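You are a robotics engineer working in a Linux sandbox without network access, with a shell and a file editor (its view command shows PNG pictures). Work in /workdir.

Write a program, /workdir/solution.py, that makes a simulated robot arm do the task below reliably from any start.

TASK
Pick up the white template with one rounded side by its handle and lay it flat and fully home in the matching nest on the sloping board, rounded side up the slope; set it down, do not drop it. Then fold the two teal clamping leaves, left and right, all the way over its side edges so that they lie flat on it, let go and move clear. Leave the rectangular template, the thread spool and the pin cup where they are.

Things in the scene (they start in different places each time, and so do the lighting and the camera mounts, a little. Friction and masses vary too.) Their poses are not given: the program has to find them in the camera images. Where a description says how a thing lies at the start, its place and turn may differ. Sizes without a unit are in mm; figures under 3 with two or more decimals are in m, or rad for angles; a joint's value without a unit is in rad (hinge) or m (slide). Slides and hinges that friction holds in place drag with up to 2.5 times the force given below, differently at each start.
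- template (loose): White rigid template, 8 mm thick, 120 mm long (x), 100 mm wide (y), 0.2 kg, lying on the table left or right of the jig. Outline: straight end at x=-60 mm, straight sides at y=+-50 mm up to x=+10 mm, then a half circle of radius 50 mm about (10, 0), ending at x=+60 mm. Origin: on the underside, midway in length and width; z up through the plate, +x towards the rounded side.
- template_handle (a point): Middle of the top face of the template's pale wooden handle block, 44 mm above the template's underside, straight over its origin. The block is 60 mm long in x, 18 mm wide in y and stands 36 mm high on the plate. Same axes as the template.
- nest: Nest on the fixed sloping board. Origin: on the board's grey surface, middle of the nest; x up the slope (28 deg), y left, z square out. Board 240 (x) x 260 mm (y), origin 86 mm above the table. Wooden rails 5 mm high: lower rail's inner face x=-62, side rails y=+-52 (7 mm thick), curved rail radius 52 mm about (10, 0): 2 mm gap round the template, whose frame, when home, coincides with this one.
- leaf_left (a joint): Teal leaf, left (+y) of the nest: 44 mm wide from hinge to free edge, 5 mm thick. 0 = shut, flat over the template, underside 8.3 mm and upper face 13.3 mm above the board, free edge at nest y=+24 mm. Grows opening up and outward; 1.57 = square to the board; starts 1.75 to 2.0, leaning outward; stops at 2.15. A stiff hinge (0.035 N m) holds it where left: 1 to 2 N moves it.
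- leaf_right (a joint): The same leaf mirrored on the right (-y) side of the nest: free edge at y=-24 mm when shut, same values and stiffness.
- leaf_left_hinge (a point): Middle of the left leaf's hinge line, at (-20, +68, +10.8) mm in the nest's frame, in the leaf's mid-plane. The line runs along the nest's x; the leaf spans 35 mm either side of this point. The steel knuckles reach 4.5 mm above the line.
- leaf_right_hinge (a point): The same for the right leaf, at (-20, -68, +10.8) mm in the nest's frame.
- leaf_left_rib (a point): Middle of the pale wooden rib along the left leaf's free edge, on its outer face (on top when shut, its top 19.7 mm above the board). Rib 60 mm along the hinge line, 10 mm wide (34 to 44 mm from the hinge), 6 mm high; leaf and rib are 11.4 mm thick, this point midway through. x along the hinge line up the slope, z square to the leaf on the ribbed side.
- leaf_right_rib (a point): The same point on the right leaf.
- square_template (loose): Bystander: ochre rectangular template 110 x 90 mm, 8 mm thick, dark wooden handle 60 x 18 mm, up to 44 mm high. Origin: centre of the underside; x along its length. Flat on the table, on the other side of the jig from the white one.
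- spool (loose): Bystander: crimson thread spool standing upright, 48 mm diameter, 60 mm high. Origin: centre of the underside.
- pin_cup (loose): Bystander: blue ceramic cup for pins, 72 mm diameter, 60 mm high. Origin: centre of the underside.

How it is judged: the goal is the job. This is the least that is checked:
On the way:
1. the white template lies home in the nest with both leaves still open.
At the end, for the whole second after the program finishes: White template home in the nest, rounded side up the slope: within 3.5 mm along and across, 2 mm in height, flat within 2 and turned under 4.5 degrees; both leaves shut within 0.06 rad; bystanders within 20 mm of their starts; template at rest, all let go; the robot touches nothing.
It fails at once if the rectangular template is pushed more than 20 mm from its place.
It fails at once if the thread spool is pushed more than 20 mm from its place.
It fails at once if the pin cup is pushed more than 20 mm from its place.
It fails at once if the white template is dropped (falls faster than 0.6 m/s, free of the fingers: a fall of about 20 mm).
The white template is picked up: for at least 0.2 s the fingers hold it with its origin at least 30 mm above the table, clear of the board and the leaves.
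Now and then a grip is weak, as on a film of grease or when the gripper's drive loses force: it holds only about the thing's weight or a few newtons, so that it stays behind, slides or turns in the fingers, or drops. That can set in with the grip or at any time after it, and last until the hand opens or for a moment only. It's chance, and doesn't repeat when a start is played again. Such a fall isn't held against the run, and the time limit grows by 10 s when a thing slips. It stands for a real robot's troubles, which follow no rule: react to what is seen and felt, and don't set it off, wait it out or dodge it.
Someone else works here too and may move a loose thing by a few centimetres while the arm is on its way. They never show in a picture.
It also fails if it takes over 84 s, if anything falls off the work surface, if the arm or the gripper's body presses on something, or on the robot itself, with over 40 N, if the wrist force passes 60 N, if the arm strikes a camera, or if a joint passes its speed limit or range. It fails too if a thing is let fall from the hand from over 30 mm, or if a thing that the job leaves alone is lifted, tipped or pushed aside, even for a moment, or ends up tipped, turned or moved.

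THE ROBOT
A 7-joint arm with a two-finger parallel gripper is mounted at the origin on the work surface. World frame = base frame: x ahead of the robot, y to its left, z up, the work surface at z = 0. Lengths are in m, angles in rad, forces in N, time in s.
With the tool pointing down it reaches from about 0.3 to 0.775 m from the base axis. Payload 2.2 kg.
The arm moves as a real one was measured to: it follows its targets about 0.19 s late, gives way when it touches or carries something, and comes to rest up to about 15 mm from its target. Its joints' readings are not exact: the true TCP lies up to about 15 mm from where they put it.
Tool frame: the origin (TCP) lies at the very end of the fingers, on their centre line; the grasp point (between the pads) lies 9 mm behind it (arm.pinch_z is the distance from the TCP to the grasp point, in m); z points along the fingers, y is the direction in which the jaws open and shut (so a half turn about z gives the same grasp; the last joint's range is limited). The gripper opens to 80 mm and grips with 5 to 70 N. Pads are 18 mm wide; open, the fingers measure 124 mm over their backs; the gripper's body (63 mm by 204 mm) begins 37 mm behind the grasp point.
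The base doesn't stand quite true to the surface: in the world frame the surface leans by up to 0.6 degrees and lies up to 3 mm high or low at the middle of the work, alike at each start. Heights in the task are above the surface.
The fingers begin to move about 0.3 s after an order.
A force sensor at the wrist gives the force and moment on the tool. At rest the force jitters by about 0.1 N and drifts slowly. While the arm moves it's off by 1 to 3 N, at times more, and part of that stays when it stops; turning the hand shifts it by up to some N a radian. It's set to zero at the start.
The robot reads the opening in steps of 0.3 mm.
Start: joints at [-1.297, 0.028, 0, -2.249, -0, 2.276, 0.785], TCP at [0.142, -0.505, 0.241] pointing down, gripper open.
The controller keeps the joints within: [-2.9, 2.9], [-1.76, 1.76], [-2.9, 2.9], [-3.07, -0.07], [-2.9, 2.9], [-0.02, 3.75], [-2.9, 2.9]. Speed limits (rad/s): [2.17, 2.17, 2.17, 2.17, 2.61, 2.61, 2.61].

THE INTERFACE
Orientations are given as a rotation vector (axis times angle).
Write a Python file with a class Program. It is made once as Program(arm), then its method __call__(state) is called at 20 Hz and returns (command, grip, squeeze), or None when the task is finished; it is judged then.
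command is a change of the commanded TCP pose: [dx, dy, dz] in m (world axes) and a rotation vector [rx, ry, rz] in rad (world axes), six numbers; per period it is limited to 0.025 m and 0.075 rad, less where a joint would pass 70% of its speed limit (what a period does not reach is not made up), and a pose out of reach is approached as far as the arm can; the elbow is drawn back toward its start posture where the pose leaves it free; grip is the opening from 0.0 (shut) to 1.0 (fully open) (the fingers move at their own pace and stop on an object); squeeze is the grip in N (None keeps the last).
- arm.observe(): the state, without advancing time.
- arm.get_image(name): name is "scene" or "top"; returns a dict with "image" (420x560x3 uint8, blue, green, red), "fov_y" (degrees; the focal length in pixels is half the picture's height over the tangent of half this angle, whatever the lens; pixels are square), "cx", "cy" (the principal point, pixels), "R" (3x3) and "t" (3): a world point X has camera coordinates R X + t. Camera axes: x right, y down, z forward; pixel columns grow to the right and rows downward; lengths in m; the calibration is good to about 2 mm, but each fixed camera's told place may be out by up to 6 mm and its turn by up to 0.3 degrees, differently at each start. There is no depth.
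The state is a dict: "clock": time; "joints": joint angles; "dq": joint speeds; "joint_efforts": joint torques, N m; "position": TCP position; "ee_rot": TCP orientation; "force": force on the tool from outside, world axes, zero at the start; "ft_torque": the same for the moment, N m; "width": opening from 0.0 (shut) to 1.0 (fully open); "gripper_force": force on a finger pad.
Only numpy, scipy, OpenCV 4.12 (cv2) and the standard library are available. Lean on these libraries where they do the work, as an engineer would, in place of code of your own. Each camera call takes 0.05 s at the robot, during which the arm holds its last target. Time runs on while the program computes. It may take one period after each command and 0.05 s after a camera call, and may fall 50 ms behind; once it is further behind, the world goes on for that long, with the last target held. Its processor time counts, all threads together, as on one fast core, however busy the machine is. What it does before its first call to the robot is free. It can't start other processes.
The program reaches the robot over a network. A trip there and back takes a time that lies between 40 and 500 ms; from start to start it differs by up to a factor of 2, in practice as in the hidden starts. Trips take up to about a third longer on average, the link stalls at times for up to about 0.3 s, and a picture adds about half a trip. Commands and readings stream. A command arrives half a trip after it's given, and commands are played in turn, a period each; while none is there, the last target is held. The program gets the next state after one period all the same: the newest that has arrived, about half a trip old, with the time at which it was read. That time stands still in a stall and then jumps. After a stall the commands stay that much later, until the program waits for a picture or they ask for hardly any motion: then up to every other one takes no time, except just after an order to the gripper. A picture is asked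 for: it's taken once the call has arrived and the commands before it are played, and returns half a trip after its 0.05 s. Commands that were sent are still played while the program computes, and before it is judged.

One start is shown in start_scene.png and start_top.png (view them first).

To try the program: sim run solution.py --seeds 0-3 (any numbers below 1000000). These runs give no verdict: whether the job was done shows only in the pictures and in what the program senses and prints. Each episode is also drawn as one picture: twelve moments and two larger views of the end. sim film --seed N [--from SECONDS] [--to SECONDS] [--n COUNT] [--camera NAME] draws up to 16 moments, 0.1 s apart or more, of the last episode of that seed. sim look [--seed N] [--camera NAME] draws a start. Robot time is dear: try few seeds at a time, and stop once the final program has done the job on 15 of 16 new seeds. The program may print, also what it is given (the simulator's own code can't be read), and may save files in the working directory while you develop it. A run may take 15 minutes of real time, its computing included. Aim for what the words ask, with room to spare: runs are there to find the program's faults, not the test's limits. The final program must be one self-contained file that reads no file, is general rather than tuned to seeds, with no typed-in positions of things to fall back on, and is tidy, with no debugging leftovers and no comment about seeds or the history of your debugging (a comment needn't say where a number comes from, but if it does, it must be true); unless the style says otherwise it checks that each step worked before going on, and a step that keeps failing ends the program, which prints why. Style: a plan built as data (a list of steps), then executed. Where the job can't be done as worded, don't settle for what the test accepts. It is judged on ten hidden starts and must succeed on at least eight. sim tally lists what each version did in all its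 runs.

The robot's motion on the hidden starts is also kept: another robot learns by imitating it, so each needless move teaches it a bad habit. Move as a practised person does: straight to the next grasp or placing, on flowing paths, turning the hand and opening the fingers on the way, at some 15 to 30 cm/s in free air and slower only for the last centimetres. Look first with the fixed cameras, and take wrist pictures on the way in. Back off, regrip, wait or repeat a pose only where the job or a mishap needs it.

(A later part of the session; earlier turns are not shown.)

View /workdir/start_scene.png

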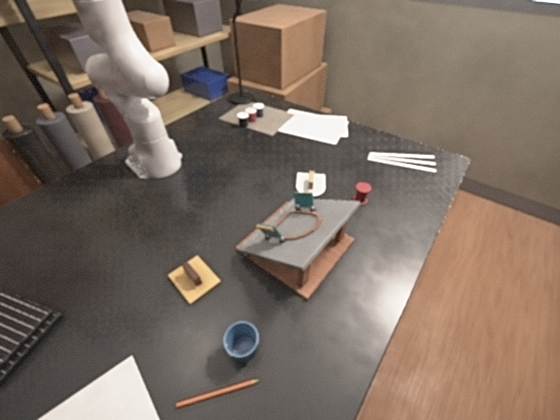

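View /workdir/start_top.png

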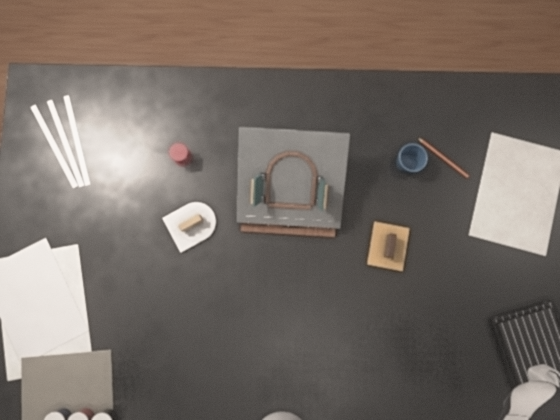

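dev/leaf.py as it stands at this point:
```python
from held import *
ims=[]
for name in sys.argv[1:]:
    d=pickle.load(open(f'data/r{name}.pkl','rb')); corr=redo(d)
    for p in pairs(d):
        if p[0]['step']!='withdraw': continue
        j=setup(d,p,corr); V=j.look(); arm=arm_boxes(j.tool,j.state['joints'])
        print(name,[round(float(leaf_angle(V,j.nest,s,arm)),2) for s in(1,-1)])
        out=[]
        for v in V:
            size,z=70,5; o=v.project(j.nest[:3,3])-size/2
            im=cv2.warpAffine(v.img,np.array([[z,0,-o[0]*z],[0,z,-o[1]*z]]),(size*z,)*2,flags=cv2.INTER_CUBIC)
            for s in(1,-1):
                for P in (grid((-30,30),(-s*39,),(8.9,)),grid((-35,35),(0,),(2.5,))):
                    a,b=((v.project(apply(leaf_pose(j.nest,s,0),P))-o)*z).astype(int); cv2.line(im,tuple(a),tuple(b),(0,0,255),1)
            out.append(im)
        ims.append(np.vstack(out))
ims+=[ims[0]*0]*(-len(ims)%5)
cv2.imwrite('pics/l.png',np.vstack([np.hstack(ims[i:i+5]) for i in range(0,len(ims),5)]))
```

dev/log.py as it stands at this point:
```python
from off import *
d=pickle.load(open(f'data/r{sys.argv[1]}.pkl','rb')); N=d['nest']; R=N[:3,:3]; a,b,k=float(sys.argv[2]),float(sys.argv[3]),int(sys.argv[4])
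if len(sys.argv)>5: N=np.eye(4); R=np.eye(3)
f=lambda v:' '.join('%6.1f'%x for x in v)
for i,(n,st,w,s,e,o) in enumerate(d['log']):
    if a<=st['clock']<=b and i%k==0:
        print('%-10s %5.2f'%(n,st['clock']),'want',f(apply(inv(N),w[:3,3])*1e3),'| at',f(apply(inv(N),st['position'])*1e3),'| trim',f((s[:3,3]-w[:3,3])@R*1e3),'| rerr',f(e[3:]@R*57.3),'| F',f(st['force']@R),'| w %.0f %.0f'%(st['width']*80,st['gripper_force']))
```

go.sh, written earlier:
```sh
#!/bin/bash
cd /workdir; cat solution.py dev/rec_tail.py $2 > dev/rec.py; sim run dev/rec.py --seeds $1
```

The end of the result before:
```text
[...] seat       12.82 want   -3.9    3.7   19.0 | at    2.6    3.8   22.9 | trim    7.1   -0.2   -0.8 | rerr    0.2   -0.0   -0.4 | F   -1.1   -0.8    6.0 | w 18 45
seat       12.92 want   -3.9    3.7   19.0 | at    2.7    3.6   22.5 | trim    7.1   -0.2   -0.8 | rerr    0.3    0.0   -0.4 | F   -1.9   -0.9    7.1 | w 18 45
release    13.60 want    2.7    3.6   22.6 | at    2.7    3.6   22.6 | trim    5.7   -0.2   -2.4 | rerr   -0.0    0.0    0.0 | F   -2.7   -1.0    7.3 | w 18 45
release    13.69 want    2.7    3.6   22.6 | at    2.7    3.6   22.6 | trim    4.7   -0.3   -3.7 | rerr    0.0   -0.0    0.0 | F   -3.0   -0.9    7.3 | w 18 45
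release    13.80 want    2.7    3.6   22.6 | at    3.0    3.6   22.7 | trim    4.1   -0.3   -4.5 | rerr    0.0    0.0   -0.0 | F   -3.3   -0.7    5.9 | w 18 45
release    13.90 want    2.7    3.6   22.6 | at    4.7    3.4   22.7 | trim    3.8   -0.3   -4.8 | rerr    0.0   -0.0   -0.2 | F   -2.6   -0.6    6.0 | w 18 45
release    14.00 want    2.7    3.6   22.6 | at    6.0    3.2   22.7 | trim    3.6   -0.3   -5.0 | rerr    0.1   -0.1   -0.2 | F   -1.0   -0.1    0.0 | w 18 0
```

```bash
cd /workdir && dev/go.sh 10-13
```

```text
seed 10: ran (25.38 s, 0.07 s of it while the program computed)
  peaks (forces smoothed over 0.04 s; joint_speed as a share of its limit): {'wrist_N': 13.01, 'joint_speed': 0.37}
  printed:
       0.0 None/find_jig [ 0.  0.  0. -0. -0. -0.] n=[151.  99.] 0.99
       0.0 None/settle_template [469.  307.8   3.5   0.5  -0.2  36.4] n=[138.  98.] 0.91
       4.7 reach/settle_template [468.9 306.    3.5   0.5  -0.   36.6] n=[ 0. 97.] 0.90
       10.7 land/find_held [-1.   1.5 30.6  0.  -3.6 -0.6] n=[53. 82.] 0.95
       13.9 seat/find_held [-2.3 -0.2  0.2 -0.1 -0.3  0. ] n=[49. 68.] 0.96
       14.8 release/release [-3.1  1.1 -0.4 -0.2 -0.4  0. ] n=[44. 64.] 0.96
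    Done: the template is home and both leaves are shut.
       23.7 withdraw/leaf_angle [-20.  -68.   10.8  -3.5   0.   -0. ] n=[19.] 0.86
       23.7 withdraw/withdraw [-2.3  1.5  0.8  0.2  0.2 -0. ] n=[73. 50.] 0.80
    id 3632 leaves {1: 0.01, -1: -0.06} grasp [ 0.  0. 23.] hold [ 2.1 -0.7 21.6]
        reach 0.4-4.6 Fmax 2 dq 0.60 ;    descend 4.7-6.8 Fmax 1 dq 0.28 ;    grip 6.8-7.4 Fmax 2 dq 0.09 ;    carry 7.5-10.5 Fmax 4 dq 0.94 ;    land 10.6-12.5 Fmax 3 dq 0.40 ;    seat 12.5-13.9 Fmax 5 dq 0.36 ;    fold left 14.8-18.6 Fmax 15 dq 0.95 tip [-22.3  54.3  15.9];    fold right 18.6-22.3 Fmax 15 dq 0.44 tip [-21.3 -60.3  16.8];
seed 11: ran (32.01 s, 0.06 s of it while the program computed)
  peaks (forces smoothed over 0.04 s; joint_speed as a share of its limit): {'wrist_N': 16.73, 'joint_speed': 0.41}
  printed:
       0.0 None/find_jig [-0.  0.  0.  0. -0. -0.] n=[151. 104.] 1.00
       0.0 None/settle_template [ 470.4 -323.     2.9    0.    -0.5  -33.2] n=[114.  90.] 0.76
       2.8 reach/settle_template [ 472.5 -322.2    3.2   -0.2   -0.4  -32.4] n=[ 0. 96.] 0.93
    7.4 s, carry: the grip lost its force
       8.4 recover/settle_template [ 475.5 -319.9    3.5   -0.3   -0.3  -34. ] n=[ 0. 93.] 0.88
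       9.7 reach/settle_template [ 475.9 -320.2    3.9   -0.4   -0.1  -33.1] n=[  0. 108.] 0.90
       15.6 land/find_held [ 2.7 -4.2 31.8 -0.1 -4.2 -0.5] n=[53. 80.] 0.91
       19.5 seat/find_held [-1.9  0.7  0.8 -0.1 -0.6  0.1] n=[45. 74.] 0.97
       20.5 release/release [-2.4  1.4  0.4 -0.6 -0.3  0.1] n=[40. 66.] 0.95
    Done: the template is home and both leaves are shut.
       30.3 withdraw/leaf_angle [-20.  -68.   10.8  -2.3  -0.   -0. ] n=[20.] 0.91
       30.3 withdraw/withdraw [-2.3  1.1  0.  -0.1 -0.  -0. ] n=[65. 56.] 0.78
    id 4862 leaves {1: -0.01, -1: -0.04} grasp [ 0.  0. 22.] hold [ 3.2  5.8 18.4]
        reach 0.4-9.6 Fmax 2 dq 0.39 ;    descend 2.8-11.5 Fmax 1 dq 0.27 ;    grip 4.7-12.1 Fmax 1 dq 0.06 ;    carry 5.4-15.4 Fmax 6 dq 0.95 ;    land 15.5-18.1 Fmax 2 dq 0.37 ;    seat 18.1-19.5 Fmax 8 dq 0.35 ;    fold left 20.5-24.4 Fmax 12 dq 0.95 tip [-22.1  53.   12.7];    fold right 24.5-28.9 Fmax 18 dq 0.44 tip [-21.5 -56.6  12.4];
seed 12: ran (27.02 s, 0.12 s of it while the program computed)
  peaks (forces smoothed over 0.04 s; joint_speed as a share of its limit): {'wrist_N': 14.71, 'joint_speed': 0.48}
  printed:
       0.0 None/find_jig [ 0.  0.  0.  0.  0. -0.] n=[151.  89.] 0.95
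       0.0 None/settle_template [553.6 366.7   1.3  -0.    0.2 -39.8] n=[138. 117.] 0.96
       5.0 reach/settle_template [552.7 365.5   1.3   0.1   0.2 -39.5] n=[  0. 120.] 0.93
       12.0 land/find_held [10.7 -5.6 31.5 -0.6 -4.9 -0.1] n=[57. 77.] 0.88
       15.7 seat/find_held [-0.2 -1.8  1.4 -0.5 -0.6  0.5] n=[53. 62.] 0.87
       16.6 release/release [-1.  -0.4  0.2  0.7 -0.7  0.1] n=[50. 52.] 0.82
    Done: the template is home and both leaves are shut.
       25.3 withdraw/leaf_angle [-19.9 -67.9  10.8   4.1   0.   -0. ] n=[17.] 0.77
       25.3 withdraw/withdraw [-1.4 -0.4  0.9  0.2  0.4 -0.1] n=[60. 51.] 0.72
    id 9520 leaves {1: -0.01, -1: 0.07} grasp [ 0.  0. 24.] hold [-1.3  6.9 20.9]
        reach 0.4-4.9 Fmax 2 dq 0.80 ;    descend 5.0-6.9 Fmax 1 dq 0.27 ;    grip 7.0-7.5 Fmax 2 dq 0.07 ;    carry 7.5-11.8 Fmax 4 dq 1.26 ;    land 11.8-14.3 Fmax 3 dq 0.69 ;    seat 14.4-15.7 Fmax 11 dq 0.35 ;    fold left 16.6-20.3 Fmax 8 dq 0.95 tip [-21.7  58.   17. ];    fold right 20.3-24.0 Fmax 20 dq 0.46 tip [-22.1 -60.4  16.9];
seed 13: ran (27.93 s, 0.12 s of it while the program computed)
  peaks (forces smoothed over 0.04 s; joint_speed as a share of its limit): {'wrist_N': 14.62, 'joint_speed': 0.38}; upsets: ['template was moved 32 mm at 3.8 s']
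  printed:
       0.0 None/find_jig [ 0. -0.  0. -0. -0. -0.] n=[151. 101.] 1.00
       0.0 None/settle_template [477.6 347.    2.5   0.2   0.  -36.7] n=[138. 109.] 0.93
       5.0 reach/settle_template [459.4 322.1   2.3   0.2  -0.3 -35.8] n=[  0. 104.] 0.86
       11.3 land/find_held [ 5.6  0.2 32.   0.2 -4.4 -0.2] n=[62. 79.] 0.93
       15.2 seat/find_held [-1.3 -0.1  1.  -0.2 -0.4  0.2] n=[55. 66.] 0.92
       16.4 release/release [-1.9  0.5  0.7 -0.1  0.1  0. ] n=[53. 67.] 0.94
    Done: the template is home and both leaves are shut.
       25.9 withdraw/leaf_angle [-19.9 -67.9  10.8  -2.3   0.   -0. ] n=[20.] 0.91
       25.9 withdraw/withdraw [-2.1  0.6  0.   0.  -0.  -0.1] n=[72. 53.] 0.80
    id 7098 leaves {1: 0.02, -1: -0.04} grasp [ 0.  0. 23.] hold [-3.4 -0.9 21.3]
        reach 0.6-4.9 Fmax 2 dq 0.73 ;    descend 5.0-7.1 Fmax 1 dq 0.38 ;    grip 7.2-7.7 Fmax 1 dq 0.08 ;    carry 7.8-11.1 Fmax 4 dq 0.94 ;    land 11.2-13.8 Fmax 3 dq 0.44 ;    seat 13.8-15.2 Fmax 7 dq 0.37 ;    fold left 16.4-20.4 Fmax 7 dq 0.99 tip [-22.7  56.7  16.4];    fold right 20.5-24.5 Fmax 14 dq 0.47 tip [-21.6 -62.6  16.4];
seed 10 drawn, picture: /workdir/pics/film_39_10.png
seed 11 drawn, picture: /workdir/pics/film_39_11.png
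seed 12 drawn, picture: /workdir/pics/film_39_12.png
seed 13 drawn, picture: /workdir/pics/film_39_13.png
4 run
```

```bash
cd /workdir && python dev/leaf.py 3632 4862 9520 7098; python dev/log.py 4862 5 9 1 w; python dev/log.py 9520 20 25.5 1
```

```text
3632 [0.01, -0.06]
4862 [-0.01, -0.04]
9520 [-0.01, 0.07]
7098 [0.02, -0.04]
grip        5.05 want  472.4 -322.0   26.0 | at  472.9 -322.7   23.0 | trim    3.9   -3.1   -5.6 | rerr   -0.1   -0.0   -0.1 | F    0.4    0.0    0.0 | w 52 0
grip        5.09 want  472.4 -322.0   26.0 | at  473.0 -322.6   23.0 | trim    3.8   -3.1   -5.5 | rerr   -0.1   -0.0   -0.1 | F    0.1    0.1    0.2 | w 48 0
grip        5.15 want  472.4 -322.0   26.0 | at  473.2 -322.6   23.0 | trim    3.8   -3.1   -5.4 | rerr   -0.1   -0.0   -0.1 | F    0.3    0.1    0.2 | w 42 0
grip        5.20 want  472.4 -322.0   26.0 | at  473.2 -322.5   23.0 | trim    3.7   -3.1   -5.4 | rerr   -0.1   -0.0   -0.1 | F    0.4    0.0    0.3 | w 37 0
grip        5.25 want  472.4 -322.0   26.0 | at  473.2 -322.5   23.0 | trim    3.7   -3.0   -5.3 | rerr   -0.1   -0.0   -0.1 | F    0.4   -0.1   -0.0 | w 32 0
grip        5.29 want  472.4 -322.0   26.0 | at  473.2 -322.6   22.9 | trim    3.7   -3.0   -5.3 | rerr   -0.1   -0.0   -0.1 | F    0.4    0.2    0.0 | w 28 0
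grip        5.35 want  472.4 -322.0   26.0 | at  473.2 -322.7   22.9 | trim    3.6   -3.0   -5.2 | rerr   -0.1   -0.0   -0.1 | F    0.0   -0.3    0.0 | w 22 0
carry       5.40 want  472.4 -322.0   26.0 | at  473.0 -322.9   22.9 | trim    3.6   -2.9   -3.5 | rerr   -0.0   -0.0   -0.1 | F   -0.7    1.2    6.2 | w 18 45
carry       5.45 want  472.4 -322.0   26.3 | at  473.2 -323.2   23.1 | trim    3.4   -2.7   -1.6 | rerr   -0.0    0.0   -0.1 | F    0.3    0.0    0.8 | w 18 45
carry       5.49 want  472.4 -322.0   27.0 | at  473.2 -323.2   23.1 | trim    3.0   -2.3    0.5 | rerr   -0.0    0.0   -0.0 | F    0.3    0.0    0.9 | w 18 45
carry       5.55 want  472.4 -322.0   28.4 | at  473.2 -323.2   23.0 | trim    2.0   -1.7    3.3 | rerr   -0.0    0.0   -0.1 | F   -0.2    0.2    1.3 | w 18 45
carry       5.58 want  472.4 -322.0   30.8 | at  473.2 -323.2   23.0 | trim    0.6   -0.7    6.5 | rerr   -0.0   -0.0   -0.1 | F   -0.4    0.2    1.8 | w 18 45
carry       5.65 want  472.4 -322.0   30.7 | at  473.4 -323.4   23.1 | trim   -0.0   -0.2    8.1 | rerr    0.0    0.0   -0.1 | F    0.1    0.1    1.3 | w 18 14
carry       5.69 want  472.4 -322.0   30.6 | at  473.4 -323.4   23.1 | trim   -0.3    0.1    8.9 | rerr    0.0    0.0   -0.1 | F    0.2   -0.1    0.9 | w 18 11
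carry       5.75 want  472.4 -322.0   30.4 | at  473.4 -323.3   23.0 | trim   -0.3    0.1    9.3 | rerr    0.0    0.0   -0.1 | F    0.1   -0.0    1.2 | w 18 11
carry       5.80 want  472.4 -322.0   30.0 | at  473.4 -323.3   23.0 | trim   -0.1    0.1    9.2 | rerr    0.0    0.0   -0.1 | F    0.0   -0.1    1.0 | w 18 11
carry       5.84 want  472.4 -322.0   29.3 | at  473.4 -323.3   23.0 | trim    0.2   -0.2    8.6 | rerr    0.0    0.0   -0.1 | F   -0.0   -0.2    0.8 | w 18 11
carry       5.90 want  472.4 -322.0   28.4 | at  473.5 -323.4   23.1 | trim    0.8   -0.5    7.8 | rerr    0.0    0.0   -0.0 | F   -0.0   -0.2    0.6 | w 18 11
carry       5.94 want  472.4 -322.0   27.4 | at  473.6 -323.5   23.3 | trim    1.5   -0.9    6.7 | rerr    0.0    0.0   -0.0 | F   -0.0   -0.3   -0.3 | w 18 11
carry       6.00 want  472.4 -322.0   26.4 | at  474.1 -323.7   24.2 | trim    2.2   -1.3    5.6 | rerr    0.1    0.1   -0.0 | F   -0.1    0.0   -1.2 | w 18 11
carry       6.03 want  472.4 -322.0   25.3 | at  474.6 -323.9   25.2 | trim    2.7   -1.6    4.8 | rerr    0.1    0.2   -0.0 | F   -0.0   -0.3   -1.4 | w 18 11
carry       6.09 want  472.4 -322.0   24.3 | at  475.6 -324.3   27.3 | trim    2.8   -1.7    4.2 | rerr    0.2    0.4   -0.0 | F   -0.1   -0.2   -0.6 | w 18 11
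carry       6.15 want  472.4 -322.1   23.4 | at  476.7 -324.8   29.5 | trim    2.6   -1.6    3.6 | rerr    0.4    0.6   -0.0 | F    0.2    0.1   -0.3 | w 18 11
carry       6.20 want  472.4 -322.1   22.8 | at  477.5 -325.2   31.2 | trim    2.1   -1.4    3.1 | rerr    0.5    0.7   -0.1 | F   -0.0   -0.0   -0.3 | w 18 11
carry       6.24 want  472.4 -322.1   22.3 | at  477.9 -325.3   32.1 | trim    1.6   -1.2    2.5 | rerr    0.5    0.8   -0.0 | F    0.4   -0.1   -0.4 | w 18 11
carry       6.30 want  472.4 -322.1   22.1 | at  478.2 -325.4   32.7 | trim    1.2   -0.9    2.0 | rerr    0.5    0.8   -0.0 | F    0.2   -0.1   -0.4 | w 18 11
carry       6.35 want  472.4 -322.1   22.0 | at  478.2 -325.3   32.7 | trim    0.7   -0.7    1.4 | rerr    0.5    0.8   -0.1 | F    0.2   -0.3   -0.2 | w 18 11
carry       6.39 want  472.4 -322.1   22.0 | at  478.1 -325.2   32.6 | trim    0.3   -0.5    0.8 | rerr    0.5    0.8   -0.1 | F    0.3   -0.1    0.1 | w 18 11
carry       6.43 want  472.4 -322.1   22.0 | at  478.1 -325.2   32.6 | trim   -0.1   -0.2    0.1 | rerr    0.5    0.8   -0.1 | F    0.5    0.0    0.2 | w 18 11
carry       6.50 want  472.4 -322.1   22.0 | at  478.1 -325.1   32.5 | trim   -0.5   -0.0   -0.7 | rerr    0.5    0.8   -0.1 | F    0.4    0.0    0.5 | w 18 11
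carry       6.55 want  472.4 -322.1   22.0 | at  478.0 -325.0   32.3 | trim   -1.0    0.2   -1.5 | rerr    0.5    0.8   -0.1 | F    0.5    0.2    0.9 | w 18 11
carry       6.59 want  472.4 -322.1   22.0 | at  477.9 -324.9   32.1 | trim   -1.4    0.4   -2.3 | rerr    0.5    0.7   -0.1 | F    0.7    0.2    1.0 | w 18 11
carry       6.64 want  472.4 -322.1   22.0 | at  477.8 -324.7   31.6 | trim   -1.8    0.6   -3.1 | rerr    0.5    0.7   -0.1 | F    0.6    0.5    1.4 | w 18 11
carry       6.69 want  472.4 -322.1   22.0 | at  477.5 -324.5   31.1 | trim   -2.2    0.7   -3.8 | rerr    0.4    0.6   -0.1 | F    0.5    0.1    1.3 | w 18 11
carry       6.74 want  472.4 -322.1   22.0 | at  477.2 -324.3   30.4 | trim   -2.5    0.9   -4.4 | rerr    0.4    0.6   -0.1 | F    0.7    0.3    1.3 | w 18 11
carry       6.79 want  476.8 -324.1   29.7 | at  476.8 -324.1   29.7 | trim   -2.0    0.7   -4.4 | rerr    0.0    0.0    0.0 | F    0.5   -0.1    0.9 | w 18 11
carry       6.85 want  476.8 -324.1   29.7 | at  476.3 -323.9   28.8 | trim   -1.8    0.6   -4.9 | rerr   -0.0   -0.1    0.0 | F    0.6    0.3    1.1 | w 18 11
carry       6.90 want  476.8 -324.1   29.7 | at  475.8 -323.7   28.0 | trim   -1.8    0.7   -5.6 | rerr   -0.1   -0.2    0.0 | F    0.6   -0.3    1.2 | w 18 11
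carry       6.95 want  476.8 -324.1   29.7 | at  475.3 -323.6   27.2 | trim   -1.9    0.7   -6.2 | rerr   -0.1   -0.2    0.0 | F    0.9    0.4    0.9 | w 18 11
carry       7.00 want  476.8 -324.1   29.7 | at  474.8 -323.2   26.3 | trim   -1.9    0.7   -6.7 | rerr   -0.2   -0.3    0.0 | F    0.9    0.4    1.1 | w 18 11
carry       7.04 want  476.8 -324.1   29.7 | at  474.5 -323.0   25.6 | trim   -2.0    0.8   -7.0 | rerr   -0.2   -0.4    0.0 | F    0.8    0.4    1.1 | w 18 11
carry       7.10 want  476.8 -324.1   29.7 | at  474.0 -322.6   24.6 | trim   -2.0    0.8   -7.3 | rerr   -0.3   -0.5    0.0 | F    0.4   -0.0    1.2 | w 18 11
carry       7.14 want  476.8 -324.1   29.7 | at  473.6 -322.4   23.9 | trim   -2.0    0.8   -7.5 | rerr   -0.3   -0.5    0.0 | F    0.7    0.1    1.3 | w 18 11
carry       7.20 want  476.8 -324.1   29.7 | at  473.4 -322.2   23.5 | trim   -2.1    0.8   -7.6 | rerr   -0.4   -0.6    0.0 | F   -0.1   -0.2    0.2 | w 18 11
carry       7.25 want  476.8 -324.1   29.7 | at  473.5 -322.3   23.5 | trim   -2.1    0.9   -7.7 | rerr   -0.4   -0.6    0.0 | F    0.1    0.3    0.9 | w 18 11
carry       7.30 want  476.8 -324.1   29.7 | at  473.5 -322.3   23.5 | trim   -2.1    0.9   -7.7 | rerr   -0.4   -0.5    0.0 | F   -0.2    0.0    0.8 | w 18 11
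carry       7.35 want  476.8 -324.1   29.7 | at  473.5 -322.3   23.5 | trim   -2.1    0.9   -7.8 | rerr   -0.4   -0.5    0.0 | F   -0.0    0.2    0.8 | w 18 11
carry       7.40 want  476.8 -324.1   29.7 | at  473.5 -322.3   23.5 | trim   -2.2    0.9   -7.8 | rerr   -0.4   -0.5    0.0 | F   -0.1    0.3    0.1 | w 19 0
recover     7.44 want  476.8 -324.1   29.7 | at  473.6 -322.2   23.5 | trim   -1.5    0.5   -6.6 | rerr   -0.4   -0.5    0.0 | F    0.2   -0.2    0.4 | w 21 0
recover     7.49 want  476.8 -324.1   29.7 | at  473.6 -322.1   23.5 | trim   -1.1    0.2   -5.7 | rerr   -0.4   -0.5    0.0 | F    0.1   -0.0    0.3 | w 25 0
recover     7.55 want  476.8 -324.1   29.7 | at  473.6 -322.1   23.5 | trim   -0.8    0.1   -5.0 | rerr   -0.4   -0.5    0.0 | F   -0.0   -0.1    0.3 | w 31 0
recover     7.59 want  476.8 -324.1   30.2 | at  473.6 -322.0   23.5 | trim   -0.8    0.0   -3.9 | rerr   -0.4   -0.5    0.0 | F    0.2    0.0    0.4 | w 35 0
recover     7.65 want  476.8 -324.1   31.3 | at  473.6 -322.0   23.5 | trim   -1.2    0.3   -2.1 | rerr   -0.4   -0.5    0.0 | F    0.1   -0.1    0.3 | w 40 0
recover     7.70 want  476.8 -324.1   33.3 | at  473.6 -322.0   23.5 | trim   -2.5    1.2    1.0 | rerr   -0.4   -0.5    0.0 | F    0.2   -0.2    0.4 | w 41 0
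recover     7.75 want  476.7 -324.0   36.7 | at  473.6 -322.0   23.5 | trim   -4.0    2.2    4.1 | rerr   -0.4   -0.5    0.0 | F    0.3   -0.2    0.5 | w 42 0
recover     7.79 want  476.6 -324.0   41.3 | at  473.6 -322.1   23.4 | trim   -5.3    3.1    5.9 | rerr   -0.4   -0.5    0.0 | F    0.2   -0.0    0.2 | w 42 0
recover     7.84 want  476.6 -323.9   47.2 | at  473.6 -322.1   23.4 | trim   -6.8    4.1    7.1 | rerr   -0.4   -0.5    0.0 | F    0.1    0.0    0.4 | w 42 0
recover     7.89 want  476.5 -323.8   53.8 | at  473.6 -322.0   23.4 | trim   -7.3    4.4    7.9 | rerr   -0.4   -0.5    0.0 | F    0.2   -0.1    0.0 | w 42 0
recover     7.95 want  476.4 -323.8   60.5 | at  473.7 -322.0   23.4 | trim   -7.4    4.4    8.4 | rerr   -0.4   -0.5    0.0 | F    0.2   -0.1    0.2 | w 42 0
recover     7.99 want  476.3 -323.7   66.6 | at  473.7 -322.1   23.5 | trim   -7.4    4.4    8.7 | rerr   -0.4   -0.5    0.0 | F    0.2   -0.1    0.1 | w 42 0
recover     8.04 want  476.2 -323.6   71.6 | at  474.0 -322.2   23.7 | trim   -7.4    4.4    8.8 | rerr   -0.4   -0.5    0.0 | F    0.2   -0.0    0.2 | w 42 0
recover     8.10 want  476.1 -323.6   75.3 | at  474.4 -322.4   24.3 | trim   -7.4    4.4    8.8 | rerr   -0.3   -0.5    0.0 | F    0.3   -0.0   -0.0 | w 46 0
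recover     8.15 want  476.1 -323.6   77.8 | at  475.0 -322.9   25.7 | trim   -7.5    4.5    8.7 | rerr   -0.3   -0.3    0.0 | F    0.4    0.1   -0.8 | w 49 0
recover     8.20 want  476.1 -323.5   79.2 | at  475.9 -323.5   28.1 | trim   -7.5    4.6    8.7 | rerr   -0.1   -0.2   -0.0 | F    0.5   -0.0   -0.7 | w 50 0
recover     8.23 want  476.1 -323.5   79.8 | at  476.4 -323.8   30.5 | trim   -7.5    4.6    8.9 | rerr   -0.1   -0.2   -0.0 | F    0.0   -0.3   -0.5 | w 50 0
recover     8.29 want  476.1 -323.5   80.0 | at  477.3 -324.5   35.9 | trim   -7.5    4.7    9.1 | rerr   -0.0   -0.1   -0.0 | F    0.9   -0.5   -0.6 | w 50 0
recover     8.35 want  476.0 -323.5   80.0 | at  478.0 -325.1   43.0 | trim   -7.6    4.8    9.4 | rerr    0.0   -0.0   -0.0 | F    0.2   -0.4   -0.9 | w 50 0
reach       8.40 want  476.0 -323.5   80.0 | at  478.4 -325.6   50.0 | trim   -8.0    5.2   14.9 | rerr    0.1    0.0   -0.0 | F    0.3   -0.1   -0.3 | w 50 0
reach       8.98 want  476.0 -323.4   80.0 | at  474.6 -322.7   86.2 | trim   -7.6    5.0   11.5 | rerr    0.2    0.2   -0.0 | F    0.2   -0.0   -0.0 | w 50 0
fold left  20.02 want  -22.0   60.1   13.0 | at  -21.7   66.9   22.8 | trim    2.1    1.7   -6.7 | rerr   -0.5    0.8   -0.1 | F   -0.5    2.4    3.1 | w 1 2
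fold left  20.06 want  -22.0   60.0   12.0 | at  -21.7   66.4   21.7 | trim    2.1    1.7   -6.7 | rerr   -0.5    0.8   -0.1 | F   -0.5    2.5    3.5 | w 1 2
fold left  20.12 want  -22.0   60.0   10.9 | at  -21.7   65.8   20.3 | trim    2.0    1.7   -6.7 | rerr   -0.4    0.7   -0.2 | F   -0.7    2.1    3.5 | w 1 2
fold left  20.17 want  -22.0   60.0    9.8 | at  -21.7   65.5   19.1 | trim    2.0    1.7   -6.7 | rerr   -0.4    0.7   -0.2 | F   -0.2    2.2    3.4 | w 1 2
fold left  20.22 want  -22.0   59.9    8.7 | at  -21.7   65.2   18.0 | trim    2.0    1.7   -6.7 | rerr   -0.4    0.6   -0.2 | F    0.1    2.1    3.4 | w 1 2
fold left  20.27 want  -22.0   59.9    7.6 | at  -21.7   65.0   17.0 | trim    2.0    1.7   -6.7 | rerr   -0.3    0.6   -0.2 | F    0.4    2.2    3.4 | w 1 2
fold right 20.32 want  -21.6   64.9   16.1 | at  -21.6   64.9   16.1 | trim    2.0    1.7   -6.6 | rerr    0.0    0.0    0.0 | F   -0.9    1.2   12.9 | w 1 7
fold right 20.37 want  -21.6   65.1   16.4 | at  -21.6   64.9   16.0 | trim    2.0    1.7   -6.2 | rerr   -0.0   -0.0    0.0 | F   -2.4    0.2   13.5 | w 1 7
fold right 20.42 want  -21.6   65.7   17.1 | at  -21.6   64.9   16.0 | trim    2.0    1.6   -5.2 | rerr   -0.0   -0.0    0.0 | F   -2.1   -0.0   14.4 | w 1 7
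fold right 20.47 want  -21.6   66.7   18.3 | at  -21.7   64.9   16.0 | trim    2.0    1.4   -3.1 | rerr   -0.0   -0.0    0.1 | F   -1.8   -0.1   15.2 | w 1 8
fold right 20.51 want  -21.6   68.2   20.3 | at  -21.6   65.0   16.1 | trim    1.9    1.0    0.2 | rerr   -0.1   -0.0    0.1 | F   -2.1   -1.0   12.4 | w 1 6
fold right 20.57 want  -21.6   69.9   23.2 | at  -21.5   65.1   16.2 | trim    1.2    0.8    2.3 | rerr   -0.1   -0.0    0.1 | F   -2.6   -1.5   10.3 | w 1 5
fold right 20.62 want  -21.6   71.7   27.1 | at  -21.5   65.1   16.2 | trim   -0.2    0.3    4.0 | rerr   -0.1   -0.0    0.1 | F   -2.6   -1.7    9.8 | w 1 5
fold right 20.67 want  -21.6   73.1   32.2 | at  -21.5   65.1   16.2 | trim   -2.1   -0.7    5.7 | rerr   -0.1   -0.0    0.0 | F   -3.1   -2.0    8.5 | w 1 4
fold right 20.72 want  -21.6   74.1   38.3 | at  -21.5   65.2   16.3 | trim   -2.8   -1.1    6.3 | rerr   -0.1   -0.0   -0.1 | F   -2.2   -2.4    5.8 | w 1 3
fold right 20.76 want  -21.6   74.6   45.3 | at  -21.6   65.3   16.6 | trim   -3.2   -1.3    6.5 | rerr   -0.1   -0.0   -0.2 | F   -0.1   -1.1    0.6 | w 1 0
fold right 20.81 want  -21.6   74.7   52.8 | at  -21.4   65.9   17.3 | trim   -3.4   -1.5    6.6 | rerr   -0.1   -0.0   -0.4 | F    0.1   -0.7   -0.6 | w 1 0
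fold right 20.86 want  -21.6   74.3   60.4 | at  -21.2   67.2   18.6 | trim   -3.5   -1.6    6.6 | rerr   -0.1    0.0   -0.6 | F   -0.3   -0.6   -0.4 | w 1 0
fold right 20.92 want  -21.6   72.9   67.3 | at  -20.6   69.6   21.4 | trim   -3.6   -1.7    6.5 | rerr   -0.1    0.1   -0.8 | F   -0.1    0.1   -0.1 | w 1 0
fold right 20.97 want  -21.6   69.8   73.1 | at  -20.0   72.0   25.0 | trim   -3.8   -1.8    6.4 | rerr   -0.1    0.2   -0.8 | F    0.3    0.0   -0.7 | w 1 0
fold right 21.02 want  -21.7   64.8   77.3 | at  -19.4   74.3   29.7 | trim   -3.8   -2.1    6.4 | rerr   -0.2    0.3   -0.7 | F    0.0    0.8   -0.7 | w 1 0
fold right 21.07 want  -21.7   57.6   80.0 | at  -18.8   76.2   35.4 | trim   -3.7   -2.6    6.3 | rerr   -0.2    0.4   -0.7 | F    0.2    0.4    0.0 | w 1 0
fold right 21.12 want  -21.7   48.7   81.4 | at  -18.3   77.5   41.9 | trim   -3.7   -3.0    6.1 | rerr   -0.2    0.4   -0.6 | F   -0.0    0.9    0.3 | w 1 0
fold right 21.17 want  -21.7   38.6   81.9 | at  -17.8   77.8   48.9 | trim   -3.8   -3.0    5.7 | rerr   -0.1    0.4   -0.5 | F   -0.3    0.5    0.7 | w 1 0
fold right 21.22 want  -21.7   27.9   82.0 | at  -17.2   76.8   56.0 | trim   -4.0   -2.9    5.1 | rerr   -0.0    0.5   -0.3 | F    0.0    0.8    0.7 | w 1 0
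fold right 21.27 want  -21.8   17.1   82.0 | at  -16.7   74.2   62.6 | trim   -4.2   -2.7    4.5 | rerr    0.0    0.5    0.0 | F    0.4    0.9    0.9 | w 1 0
fold right 21.31 want  -21.8    6.3   82.0 | at  -16.3   70.6   67.5 | trim   -4.4   -2.5    4.3 | rerr    0.1    0.5    0.3 | F    0.1    1.2    1.2 | w 1 0
fold right 21.36 want  -21.8   -4.5   82.0 | at  -15.9   64.5   72.2 | trim   -4.6   -2.2    4.3 | rerr    0.2    0.6    0.5 | F   -0.0    1.5    1.5 | w 1 0
fold right 21.42 want  -21.8  -15.3   82.0 | at  -16.0   54.9   76.0 | trim   -4.6   -2.0    4.3 | rerr    0.2    0.7    0.6 | F    0.8    1.8    1.7 | w 1 0
fold right 21.47 want  -21.8  -26.1   82.0 | at  -16.8   44.6   77.9 | trim   -4.6   -1.9    4.4 | rerr    0.1    0.6    0.3 | F    1.2    0.7    0.5 | w 1 0
fold right 21.52 want  -21.9  -36.9   82.0 | at  -17.7   33.1   78.8 | trim   -4.6   -1.8    4.4 | rerr   -0.0    0.5    0.0 | F   -0.1    0.6    0.4 | w 1 0
fold right 21.57 want  -21.9  -47.7   82.0 | at  -18.4   21.1   79.0 | trim   -4.6   -1.7    4.5 | rerr   -0.1    0.5   -0.2 | F   -0.8   -0.8   -0.1 | w 1 0
fold right 21.62 want  -21.9  -58.5   82.0 | at  -19.2    8.9   78.8 | trim   -4.5   -1.6    4.5 | rerr   -0.2    0.5   -0.4 | F    0.3   -1.7    0.1 | w 1 0
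fold right 21.67 want  -21.9  -69.2   81.8 | at  -19.9   -3.1   78.4 | trim   -4.5   -1.5    4.5 | rerr   -0.3    0.5   -0.6 | F    0.4   -1.4    0.5 | w 1 0
fold right 21.72 want  -22.0  -79.4   81.2 | at  -20.7  -14.9   78.1 | trim   -4.5   -1.4    4.6 | rerr   -0.3    0.5   -0.7 | F   -0.4   -0.9    0.7 | w 1 0
fold right 21.77 want  -22.0  -88.9   79.8 | at  -21.3  -26.2   77.8 | trim   -4.4   -1.4    3.7 | rerr   -0.4    0.5   -0.7 | F   -0.6   -0.6    0.0 | w 1 0
fold right 21.82 want  -22.0  -97.2   77.2 | at  -21.7  -37.2   77.7 | trim   -4.0   -1.2    0.5 | rerr   -0.4    0.5   -0.8 | F    0.5   -0.8    0.5 | w 1 0
fold right 21.86 want  -22.0 -104.0   73.4 | at  -22.0  -46.2   77.7 | trim   -2.8   -1.0   -2.0 | rerr   -0.4    0.5   -0.8 | F    0.7   -0.5    0.1 | w 1 0
fold right 21.92 want  -22.0 -109.2   68.5 | at  -22.2  -58.6   77.9 | trim   -0.6   -0.8   -4.1 | rerr   -0.4    0.4   -0.8 | F    0.5    0.3   -0.0 | w 1 0
fold right 21.97 want  -22.0 -112.7   62.7 | at  -22.3  -69.0   78.0 | trim    1.1   -0.7   -5.4 | rerr   -0.4    0.4   -0.8 | F    0.5    1.0    1.0 | w 1 0
fold right 22.02 want  -22.0 -114.9   56.5 | at  -22.4  -78.9   77.7 | trim    1.7   -0.7   -5.9 | rerr   -0.4    0.5   -0.7 | F    0.3   -0.3    0.8 | w 1 0
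fold right 22.07 want  -22.0 -115.8   50.3 | at  -22.4  -88.2   76.9 | trim    2.0   -0.7   -6.2 | rerr   -0.4    0.5   -0.7 | F    0.2   -0.7   -0.1 | w 1 0
fold right 22.12 want  -22.0 -115.7   44.7 | at  -22.3  -96.5   75.8 | trim    2.1   -0.7   -6.3 | rerr   -0.4    0.5   -0.7 | F   -0.1   -0.1    0.6 | w 1 0
fold right 22.17 want  -22.0 -114.7   40.1 | at  -22.4 -103.7   74.0 | trim    2.1   -0.7   -6.4 | rerr   -0.3    0.4   -0.5 | F   -0.0   -0.4    0.9 | w 1 0
fold right 22.22 want  -22.0 -112.9   36.7 | at  -22.6 -109.7   71.3 | trim    2.1   -0.7   -6.5 | rerr   -0.2    0.4   -0.2 | F    0.2   -0.6    1.2 | w 1 0
fold right 22.27 want  -22.0 -110.4   34.6 | at  -22.6 -114.2   67.7 | trim    2.1   -0.7   -6.5 | rerr   -0.1    0.4    0.0 | F   -0.0   -0.6    0.7 | w 1 0
fold right 22.32 want  -22.0 -107.1   33.8 | at  -22.5 -117.0   63.2 | trim    2.1   -0.6   -6.5 | rerr   -0.1    0.4    0.1 | F   -0.4   -1.4    0.7 | w 1 0
fold right 22.37 want  -22.0 -103.5   33.8 | at  -22.4 -118.4   58.0 | trim    2.1   -0.6   -6.4 | rerr   -0.0    0.4    0.2 | F   -0.3   -0.8    0.6 | w 1 0
fold right 22.41 want  -22.0  -99.6   34.2 | at  -22.5 -118.5   53.4 | trim    2.2   -0.4   -5.8 | rerr   -0.0    0.3    0.1 | F   -0.2   -0.6    0.3 | w 1 0
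fold right 22.47 want  -22.0  -95.6   34.8 | at  -22.7 -117.4   47.0 | trim    2.2   -0.0   -4.9 | rerr   -0.0    0.3    0.0 | F    0.2   -0.7   -0.0 | w 1 0
fold right 22.52 want  -22.0  -91.6   35.3 | at  -23.0 -115.5   42.0 | trim    2.3    0.4   -3.8 | rerr    0.0    0.2   -0.1 | F   -0.1   -1.0   -0.6 | w 1 0
fold right 22.57 want  -22.0  -87.7   35.9 | at  -23.4 -112.9   37.7 | trim    2.5    0.8   -2.8 | rerr    0.1    0.1   -0.2 | F    0.3   -0.9   -0.5 | w 1 0
fold right 22.62 want  -22.0  -83.7   36.4 | at  -23.8 -110.0   34.4 | trim    2.6    1.0   -1.7 | rerr    0.1   -0.1   -0.3 | F   -0.4   -0.3   -0.6 | w 1 0
fold right 22.67 want  -22.0  -79.8   36.8 | at  -23.9 -106.9   32.1 | trim    2.8    1.1   -0.9 | rerr    0.2   -0.2   -0.4 | F   -0.5    0.2   -0.7 | w 1 0
fold right 22.72 want  -22.0  -76.0   37.1 | at  -23.5 -104.9   31.5 | trim    2.9    1.2   -0.3 | rerr    0.2   -0.2   -0.4 | F   -5.4  -10.4   16.6 | w 1 9
fold right 22.76 want  -22.0  -72.3   37.2 | at  -23.5 -104.9   31.9 | trim    3.0    1.2   -0.2 | rerr    0.1   -0.2   -0.5 | F   -4.2   -6.2    6.7 | w 1 4
fold right 22.82 want  -22.0  -68.8   36.9 | at  -23.5 -103.8   32.3 | trim    3.0    1.3   -0.7 | rerr    0.2   -0.2   -0.5 | F   -3.9   -8.8   12.1 | w 1 6
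fold right 22.87 want  -22.0  -65.6   36.4 | at  -23.5 -102.3   33.1 | trim    3.1    1.4   -2.0 | rerr    0.3   -0.3   -0.4 | F   -3.2   -7.4    9.2 | w 1 5
fold right 22.92 want  -22.0  -62.7   35.5 | at  -23.4  -99.8   34.3 | trim    3.1    1.5   -3.4 | rerr    0.3   -0.4   -0.5 | F   -2.7   -6.6    8.9 | w 1 4
fold right 22.97 want  -22.0  -60.1   34.4 | at  -23.3  -95.9   35.6 | trim    3.1    1.5   -4.1 | rerr    0.3   -0.5   -0.6 | F   -2.4   -5.4    8.1 | w 1 4
fold right 23.02 want  -22.0  -57.8   33.1 | at  -23.2  -90.9   36.9 | trim    3.1    1.6   -4.6 | rerr    0.3   -0.6   -0.7 | F   -1.8   -3.7    6.5 | w 1 3
fold right 23.07 want  -22.0  -55.8   31.6 | at  -22.9  -85.0   37.5 | trim    3.0    1.6   -5.0 | rerr    0.1   -0.6   -0.9 | F   -2.0   -2.6    3.7 | w 1 2
fold right 23.11 want  -22.0  -54.1   30.1 | at  -22.7  -79.9   37.6 | trim    3.0    1.6   -5.4 | rerr    0.1   -0.7   -0.9 | F   -1.2   -1.5   -0.1 | w 1 1
fold right 23.17 want  -22.0  -52.6   28.6 | at  -22.4  -73.4   37.1 | trim    2.9    1.6   -5.7 | rerr    0.1   -0.6   -0.8 | F   -1.3   -2.2   -0.5 | w 1 1
fold right 23.22 want  -22.0  -51.4   27.1 | at  -22.3  -69.1   36.0 | trim    2.8    1.5   -6.1 | rerr    0.2   -0.6   -0.7 | F   -1.1   -2.0    0.0 | w 1 1
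fold right 23.27 want  -22.0  -50.4   25.7 | at  -22.3  -65.8   34.5 | trim    2.7    1.4   -6.3 | rerr    0.2   -0.7   -0.6 | F   -0.2   -1.2    1.3 | w 1 1
fold right 23.32 want  -22.0  -49.7   24.5 | at  -22.2  -63.3   33.0 | trim    2.7    1.3   -6.5 | rerr    0.2   -0.7   -0.6 | F   -0.1   -2.9    0.6 | w 1 1
fold right 23.36 want  -22.0  -49.1   23.3 | at  -22.2  -62.1   31.7 | trim    2.7    1.2   -6.5 | rerr    0.3   -0.8   -0.5 | F   -0.5   -2.4    2.1 | w 1 1
fold right 23.42 want  -22.0  -48.7   22.1 | at  -22.1  -60.5   30.2 | trim    2.7    1.1   -6.6 | rerr    0.4   -0.8   -0.5 | F   -0.9   -2.4    1.5 | w 1 1
fold right 23.47 want  -22.0  -48.3   21.1 | at  -22.1  -59.2   28.8 | trim    2.7    1.0   -6.6 | rerr    0.4   -0.7   -0.4 | F   -0.7   -2.7    1.2 | w 1 1
fold right 23.52 want  -22.0  -48.0   20.0 | at  -22.1  -58.2   27.4 | trim    2.7    0.9   -6.6 | rerr    0.4   -0.6   -0.4 | F   -0.5   -2.9    1.3 | w 1 1
fold right 23.57 want  -22.0  -47.6   19.0 | at  -22.2  -57.2   25.9 | trim    2.8    0.8   -6.6 | rerr    0.4   -0.4   -0.4 | F    0.0   -2.5    1.3 | w 1 1
fold right 23.62 want  -22.0  -47.3   17.9 | at  -22.2  -56.4   24.5 | trim    2.8    0.7   -6.7 | rerr    0.4   -0.3   -0.3 | F   -0.1   -2.8    1.1 | w 1 1
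fold right 23.67 want  -22.0  -47.0   16.9 | at  -22.2  -55.8   23.1 | trim    2.8    0.6   -6.7 | rerr    0.4   -0.2   -0.3 | F    0.0   -2.8    1.3 | w 1 1
fold right 23.72 want  -22.0  -46.7   15.8 | at  -22.2  -55.3   21.9 | trim    2.8    0.5   -6.7 | rerr    0.4   -0.2   -0.3 | F   -0.4   -2.8    1.5 | w 1 1
fold right 23.76 want  -22.0  -46.4   14.8 | at  -22.2  -55.0   20.9 | trim    2.8    0.5   -6.7 | rerr    0.4   -0.2   -0.2 | F   -0.1   -2.6    1.5 | w 1 1
fold right 23.82 want  -22.0  -46.3   13.7 | at  -22.2  -54.5   19.6 | trim    2.8    0.5   -6.7 | rerr    0.4   -0.2   -0.2 | F   -0.4   -2.5    1.8 | w 1 1
fold right 23.87 want  -22.0  -46.1   12.6 | at  -22.1  -54.1   18.6 | trim    2.8    0.5   -6.7 | rerr    0.4   -0.2   -0.2 | F   -0.2   -2.1    1.7 | w 1 1
fold right 23.92 want  -22.0  -46.1   11.5 | at  -22.1  -53.7   17.7 | trim    2.8    0.5   -6.7 | rerr    0.3   -0.2   -0.2 | F   -0.2   -2.2    2.4 | w 1 1
fold right 23.97 want  -22.0  -46.1   10.4 | at  -22.1  -53.4   16.9 | trim    2.8    0.5   -6.7 | rerr    0.3   -0.2   -0.2 | F   -0.8   -2.8    5.1 | w 1 3
withdraw   24.02 want  -22.1  -53.5   16.6 | at  -22.1  -53.5   16.6 | trim    2.7    0.5   -6.6 | rerr    0.0    0.0    0.0 | F   -2.5   -3.2   10.6 | w 1 5
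withdraw   24.07 want  -22.1  -53.7   16.8 | at  -22.1  -53.5   16.6 | trim    2.7    0.4   -6.2 | rerr   -0.0   -0.0    0.0 | F   -2.0   -3.5   11.0 | w 1 5
withdraw   24.12 want  -22.1  -54.0   17.2 | at  -22.1  -53.5   16.6 | trim    2.3    0.3   -5.3 | rerr   -0.0   -0.0    0.0 | F   -1.8   -3.6   11.4 | w 1 6
withdraw   24.17 want  -22.1  -54.7   18.0 | at  -22.1  -53.5   16.6 | trim    1.6    0.0   -3.3 | rerr   -0.0   -0.0    0.0 | F   -1.9   -3.6   11.2 | w 1 6
withdraw   24.22 want  -22.1  -55.7   19.4 | at  -22.0  -53.6   16.5 | trim    0.5   -0.4    0.1 | rerr   -0.0   -0.0    0.0 | F   -2.3   -1.4   11.6 | w 1 6
withdraw   24.27 want  -22.1  -57.0   21.4 | at  -22.0  -53.6   16.6 | trim   -1.3   -0.9    3.4 | rerr   -0.0   -0.0    0.0 | F   -2.7   -1.5   10.9 | w 1 5
withdraw   24.32 want  -22.1  -58.7   24.4 | at  -22.0  -53.6   16.6 | trim   -2.0   -1.1    5.1 | rerr   -0.0    0.0    0.0 | F   -2.8   -1.1   10.6 | w 1 5
withdraw   24.36 want  -22.3  -60.8   28.4 | at  -22.0  -53.7   16.6 | trim   -2.1   -1.1    6.1 | rerr   -0.0    0.0    0.0 | F   -2.8   -1.1    9.4 | w 1 5
withdraw   24.41 want  -22.9  -63.5   33.4 | at  -22.0  -53.7   16.7 | trim   -2.2   -1.0    6.6 | rerr   -0.0    0.0    0.1 | F   -2.0   -0.2    6.3 | w 1 3
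withdraw   24.47 want  -23.9  -67.3   39.4 | at  -22.0  -53.9   17.1 | trim   -2.3   -0.9    6.8 | rerr   -0.0    0.0    0.1 | F   -0.8    0.8    1.7 | w 1 1
withdraw   24.52 want  -25.6  -72.3   46.0 | at  -21.9  -54.3   17.6 | trim   -2.4   -0.7    6.8 | rerr   -0.0    0.0    0.1 | F    0.1    0.1   -0.1 | w 1 0
withdraw   24.57 want  -27.9  -78.7   53.3 | at  -21.7  -55.1   18.5 | trim   -2.6   -0.5    6.8 | rerr   -0.0    0.1    0.1 | F    0.0    0.2   -0.4 | w 1 0
withdraw   24.61 want  -30.8  -86.5   60.8 | at  -21.3  -56.2   19.8 | trim   -2.7   -0.4    6.8 | rerr   -0.0    0.1    0.1 | F    0.3    0.1   -0.1 | w 1 0
withdraw   24.66 want  -34.2  -95.5   68.6 | at  -20.8  -58.1   22.0 | trim   -2.8   -0.5    6.7 | rerr   -0.0    0.2    0.1 | F    0.4    0.5   -0.4 | w 1 0
withdraw   24.72 want  -38.0 -105.2   76.4 | at  -20.6  -61.2   25.8 | trim   -2.9   -0.6    6.7 | rerr    0.1    0.2    0.1 | F    0.5    0.0    0.1 | w 1 0
withdraw   24.77 want  -41.8 -115.4   84.1 | at  -20.8  -64.9   30.1 | trim   -3.0   -0.5    6.8 | rerr    0.3    0.1    0.1 | F    0.2    0.9   -0.2 | w 1 0
withdraw   24.81 want  -45.7 -125.4   91.7 | at  -21.2  -68.7   34.4 | trim   -3.1   -0.4    6.8 | rerr    0.4    0.1    0.1 | F   -0.3    1.1    0.2 | w 1 0
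withdraw   24.87 want  -49.3 -134.9   98.8 | at  -22.4  -75.5   41.4 | trim   -3.2   -0.2    6.8 | rerr    0.6    0.0    0.2 | F   -0.4    1.4    0.4 | w 1 0
withdraw   24.91 want  -52.5 -143.3  105.1 | at  -23.7  -81.5   46.9 | trim   -3.3   -0.1    6.9 | rerr    0.7   -0.0    0.2 | F    0.3    1.3   -0.8 | w 1 0
withdraw   24.96 want  -55.1 -150.3  110.4 | at  -25.8  -89.9   54.0 | trim   -3.4   -0.0    6.9 | rerr    0.7   -0.1    0.2 | F   -0.2    1.3   -1.0 | w 1 0
withdraw   25.01 want  -57.2 -155.6  114.4 | at  -28.5  -99.5   61.5 | trim   -3.5    0.1    7.0 | rerr    0.8   -0.1    0.1 | F    0.1    0.7   -0.3 | w 1 0
withdraw   25.06 want  -58.6 -159.3  117.2 | at  -31.7 -110.0   69.2 | trim   -3.6    0.2    7.0 | rerr    0.8   -0.2   -0.0 | F   -0.8   -0.1    0.1 | w 1 0
withdraw   25.12 want  -59.4 -161.5  118.9 | at  -35.9 -122.4   78.2 | trim   -3.7    0.2    7.1 | rerr    0.7   -0.2   -0.2 | F   -0.1   -0.2    0.1 | w 1 0
withdraw   25.17 want  -59.8 -162.6  119.7 | at  -39.6 -132.8   85.9 | trim   -3.8    0.2    7.1 | rerr    0.6   -0.2   -0.4 | F   -0.3    0.6   -0.5 | w 1 0
withdraw   25.22 want  -60.0 -163.0  119.9 | at  -43.3 -142.1   93.2 | trim   -3.9    0.3    7.2 | rerr    0.4   -0.3   -0.5 | F   -0.7   -0.6    0.1 | w 1 0
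withdraw   25.27 want  -60.0 -163.1  120.0 | at  -46.8 -149.9   99.9 | trim   -4.0    0.3    7.3 | rerr    0.3   -0.2   -0.7 | F   -0.5   -0.6    0.5 | w 1 0
end        25.32 want  -60.0 -163.1  120.0 | at  -49.8 -156.0  105.9 | trim   -4.0    0.3    7.3 | rerr    0.3   -0.2   -0.7 | F    0.3   -1.5    0.8 | w 1 0
```

View /workdir/pics/l.png

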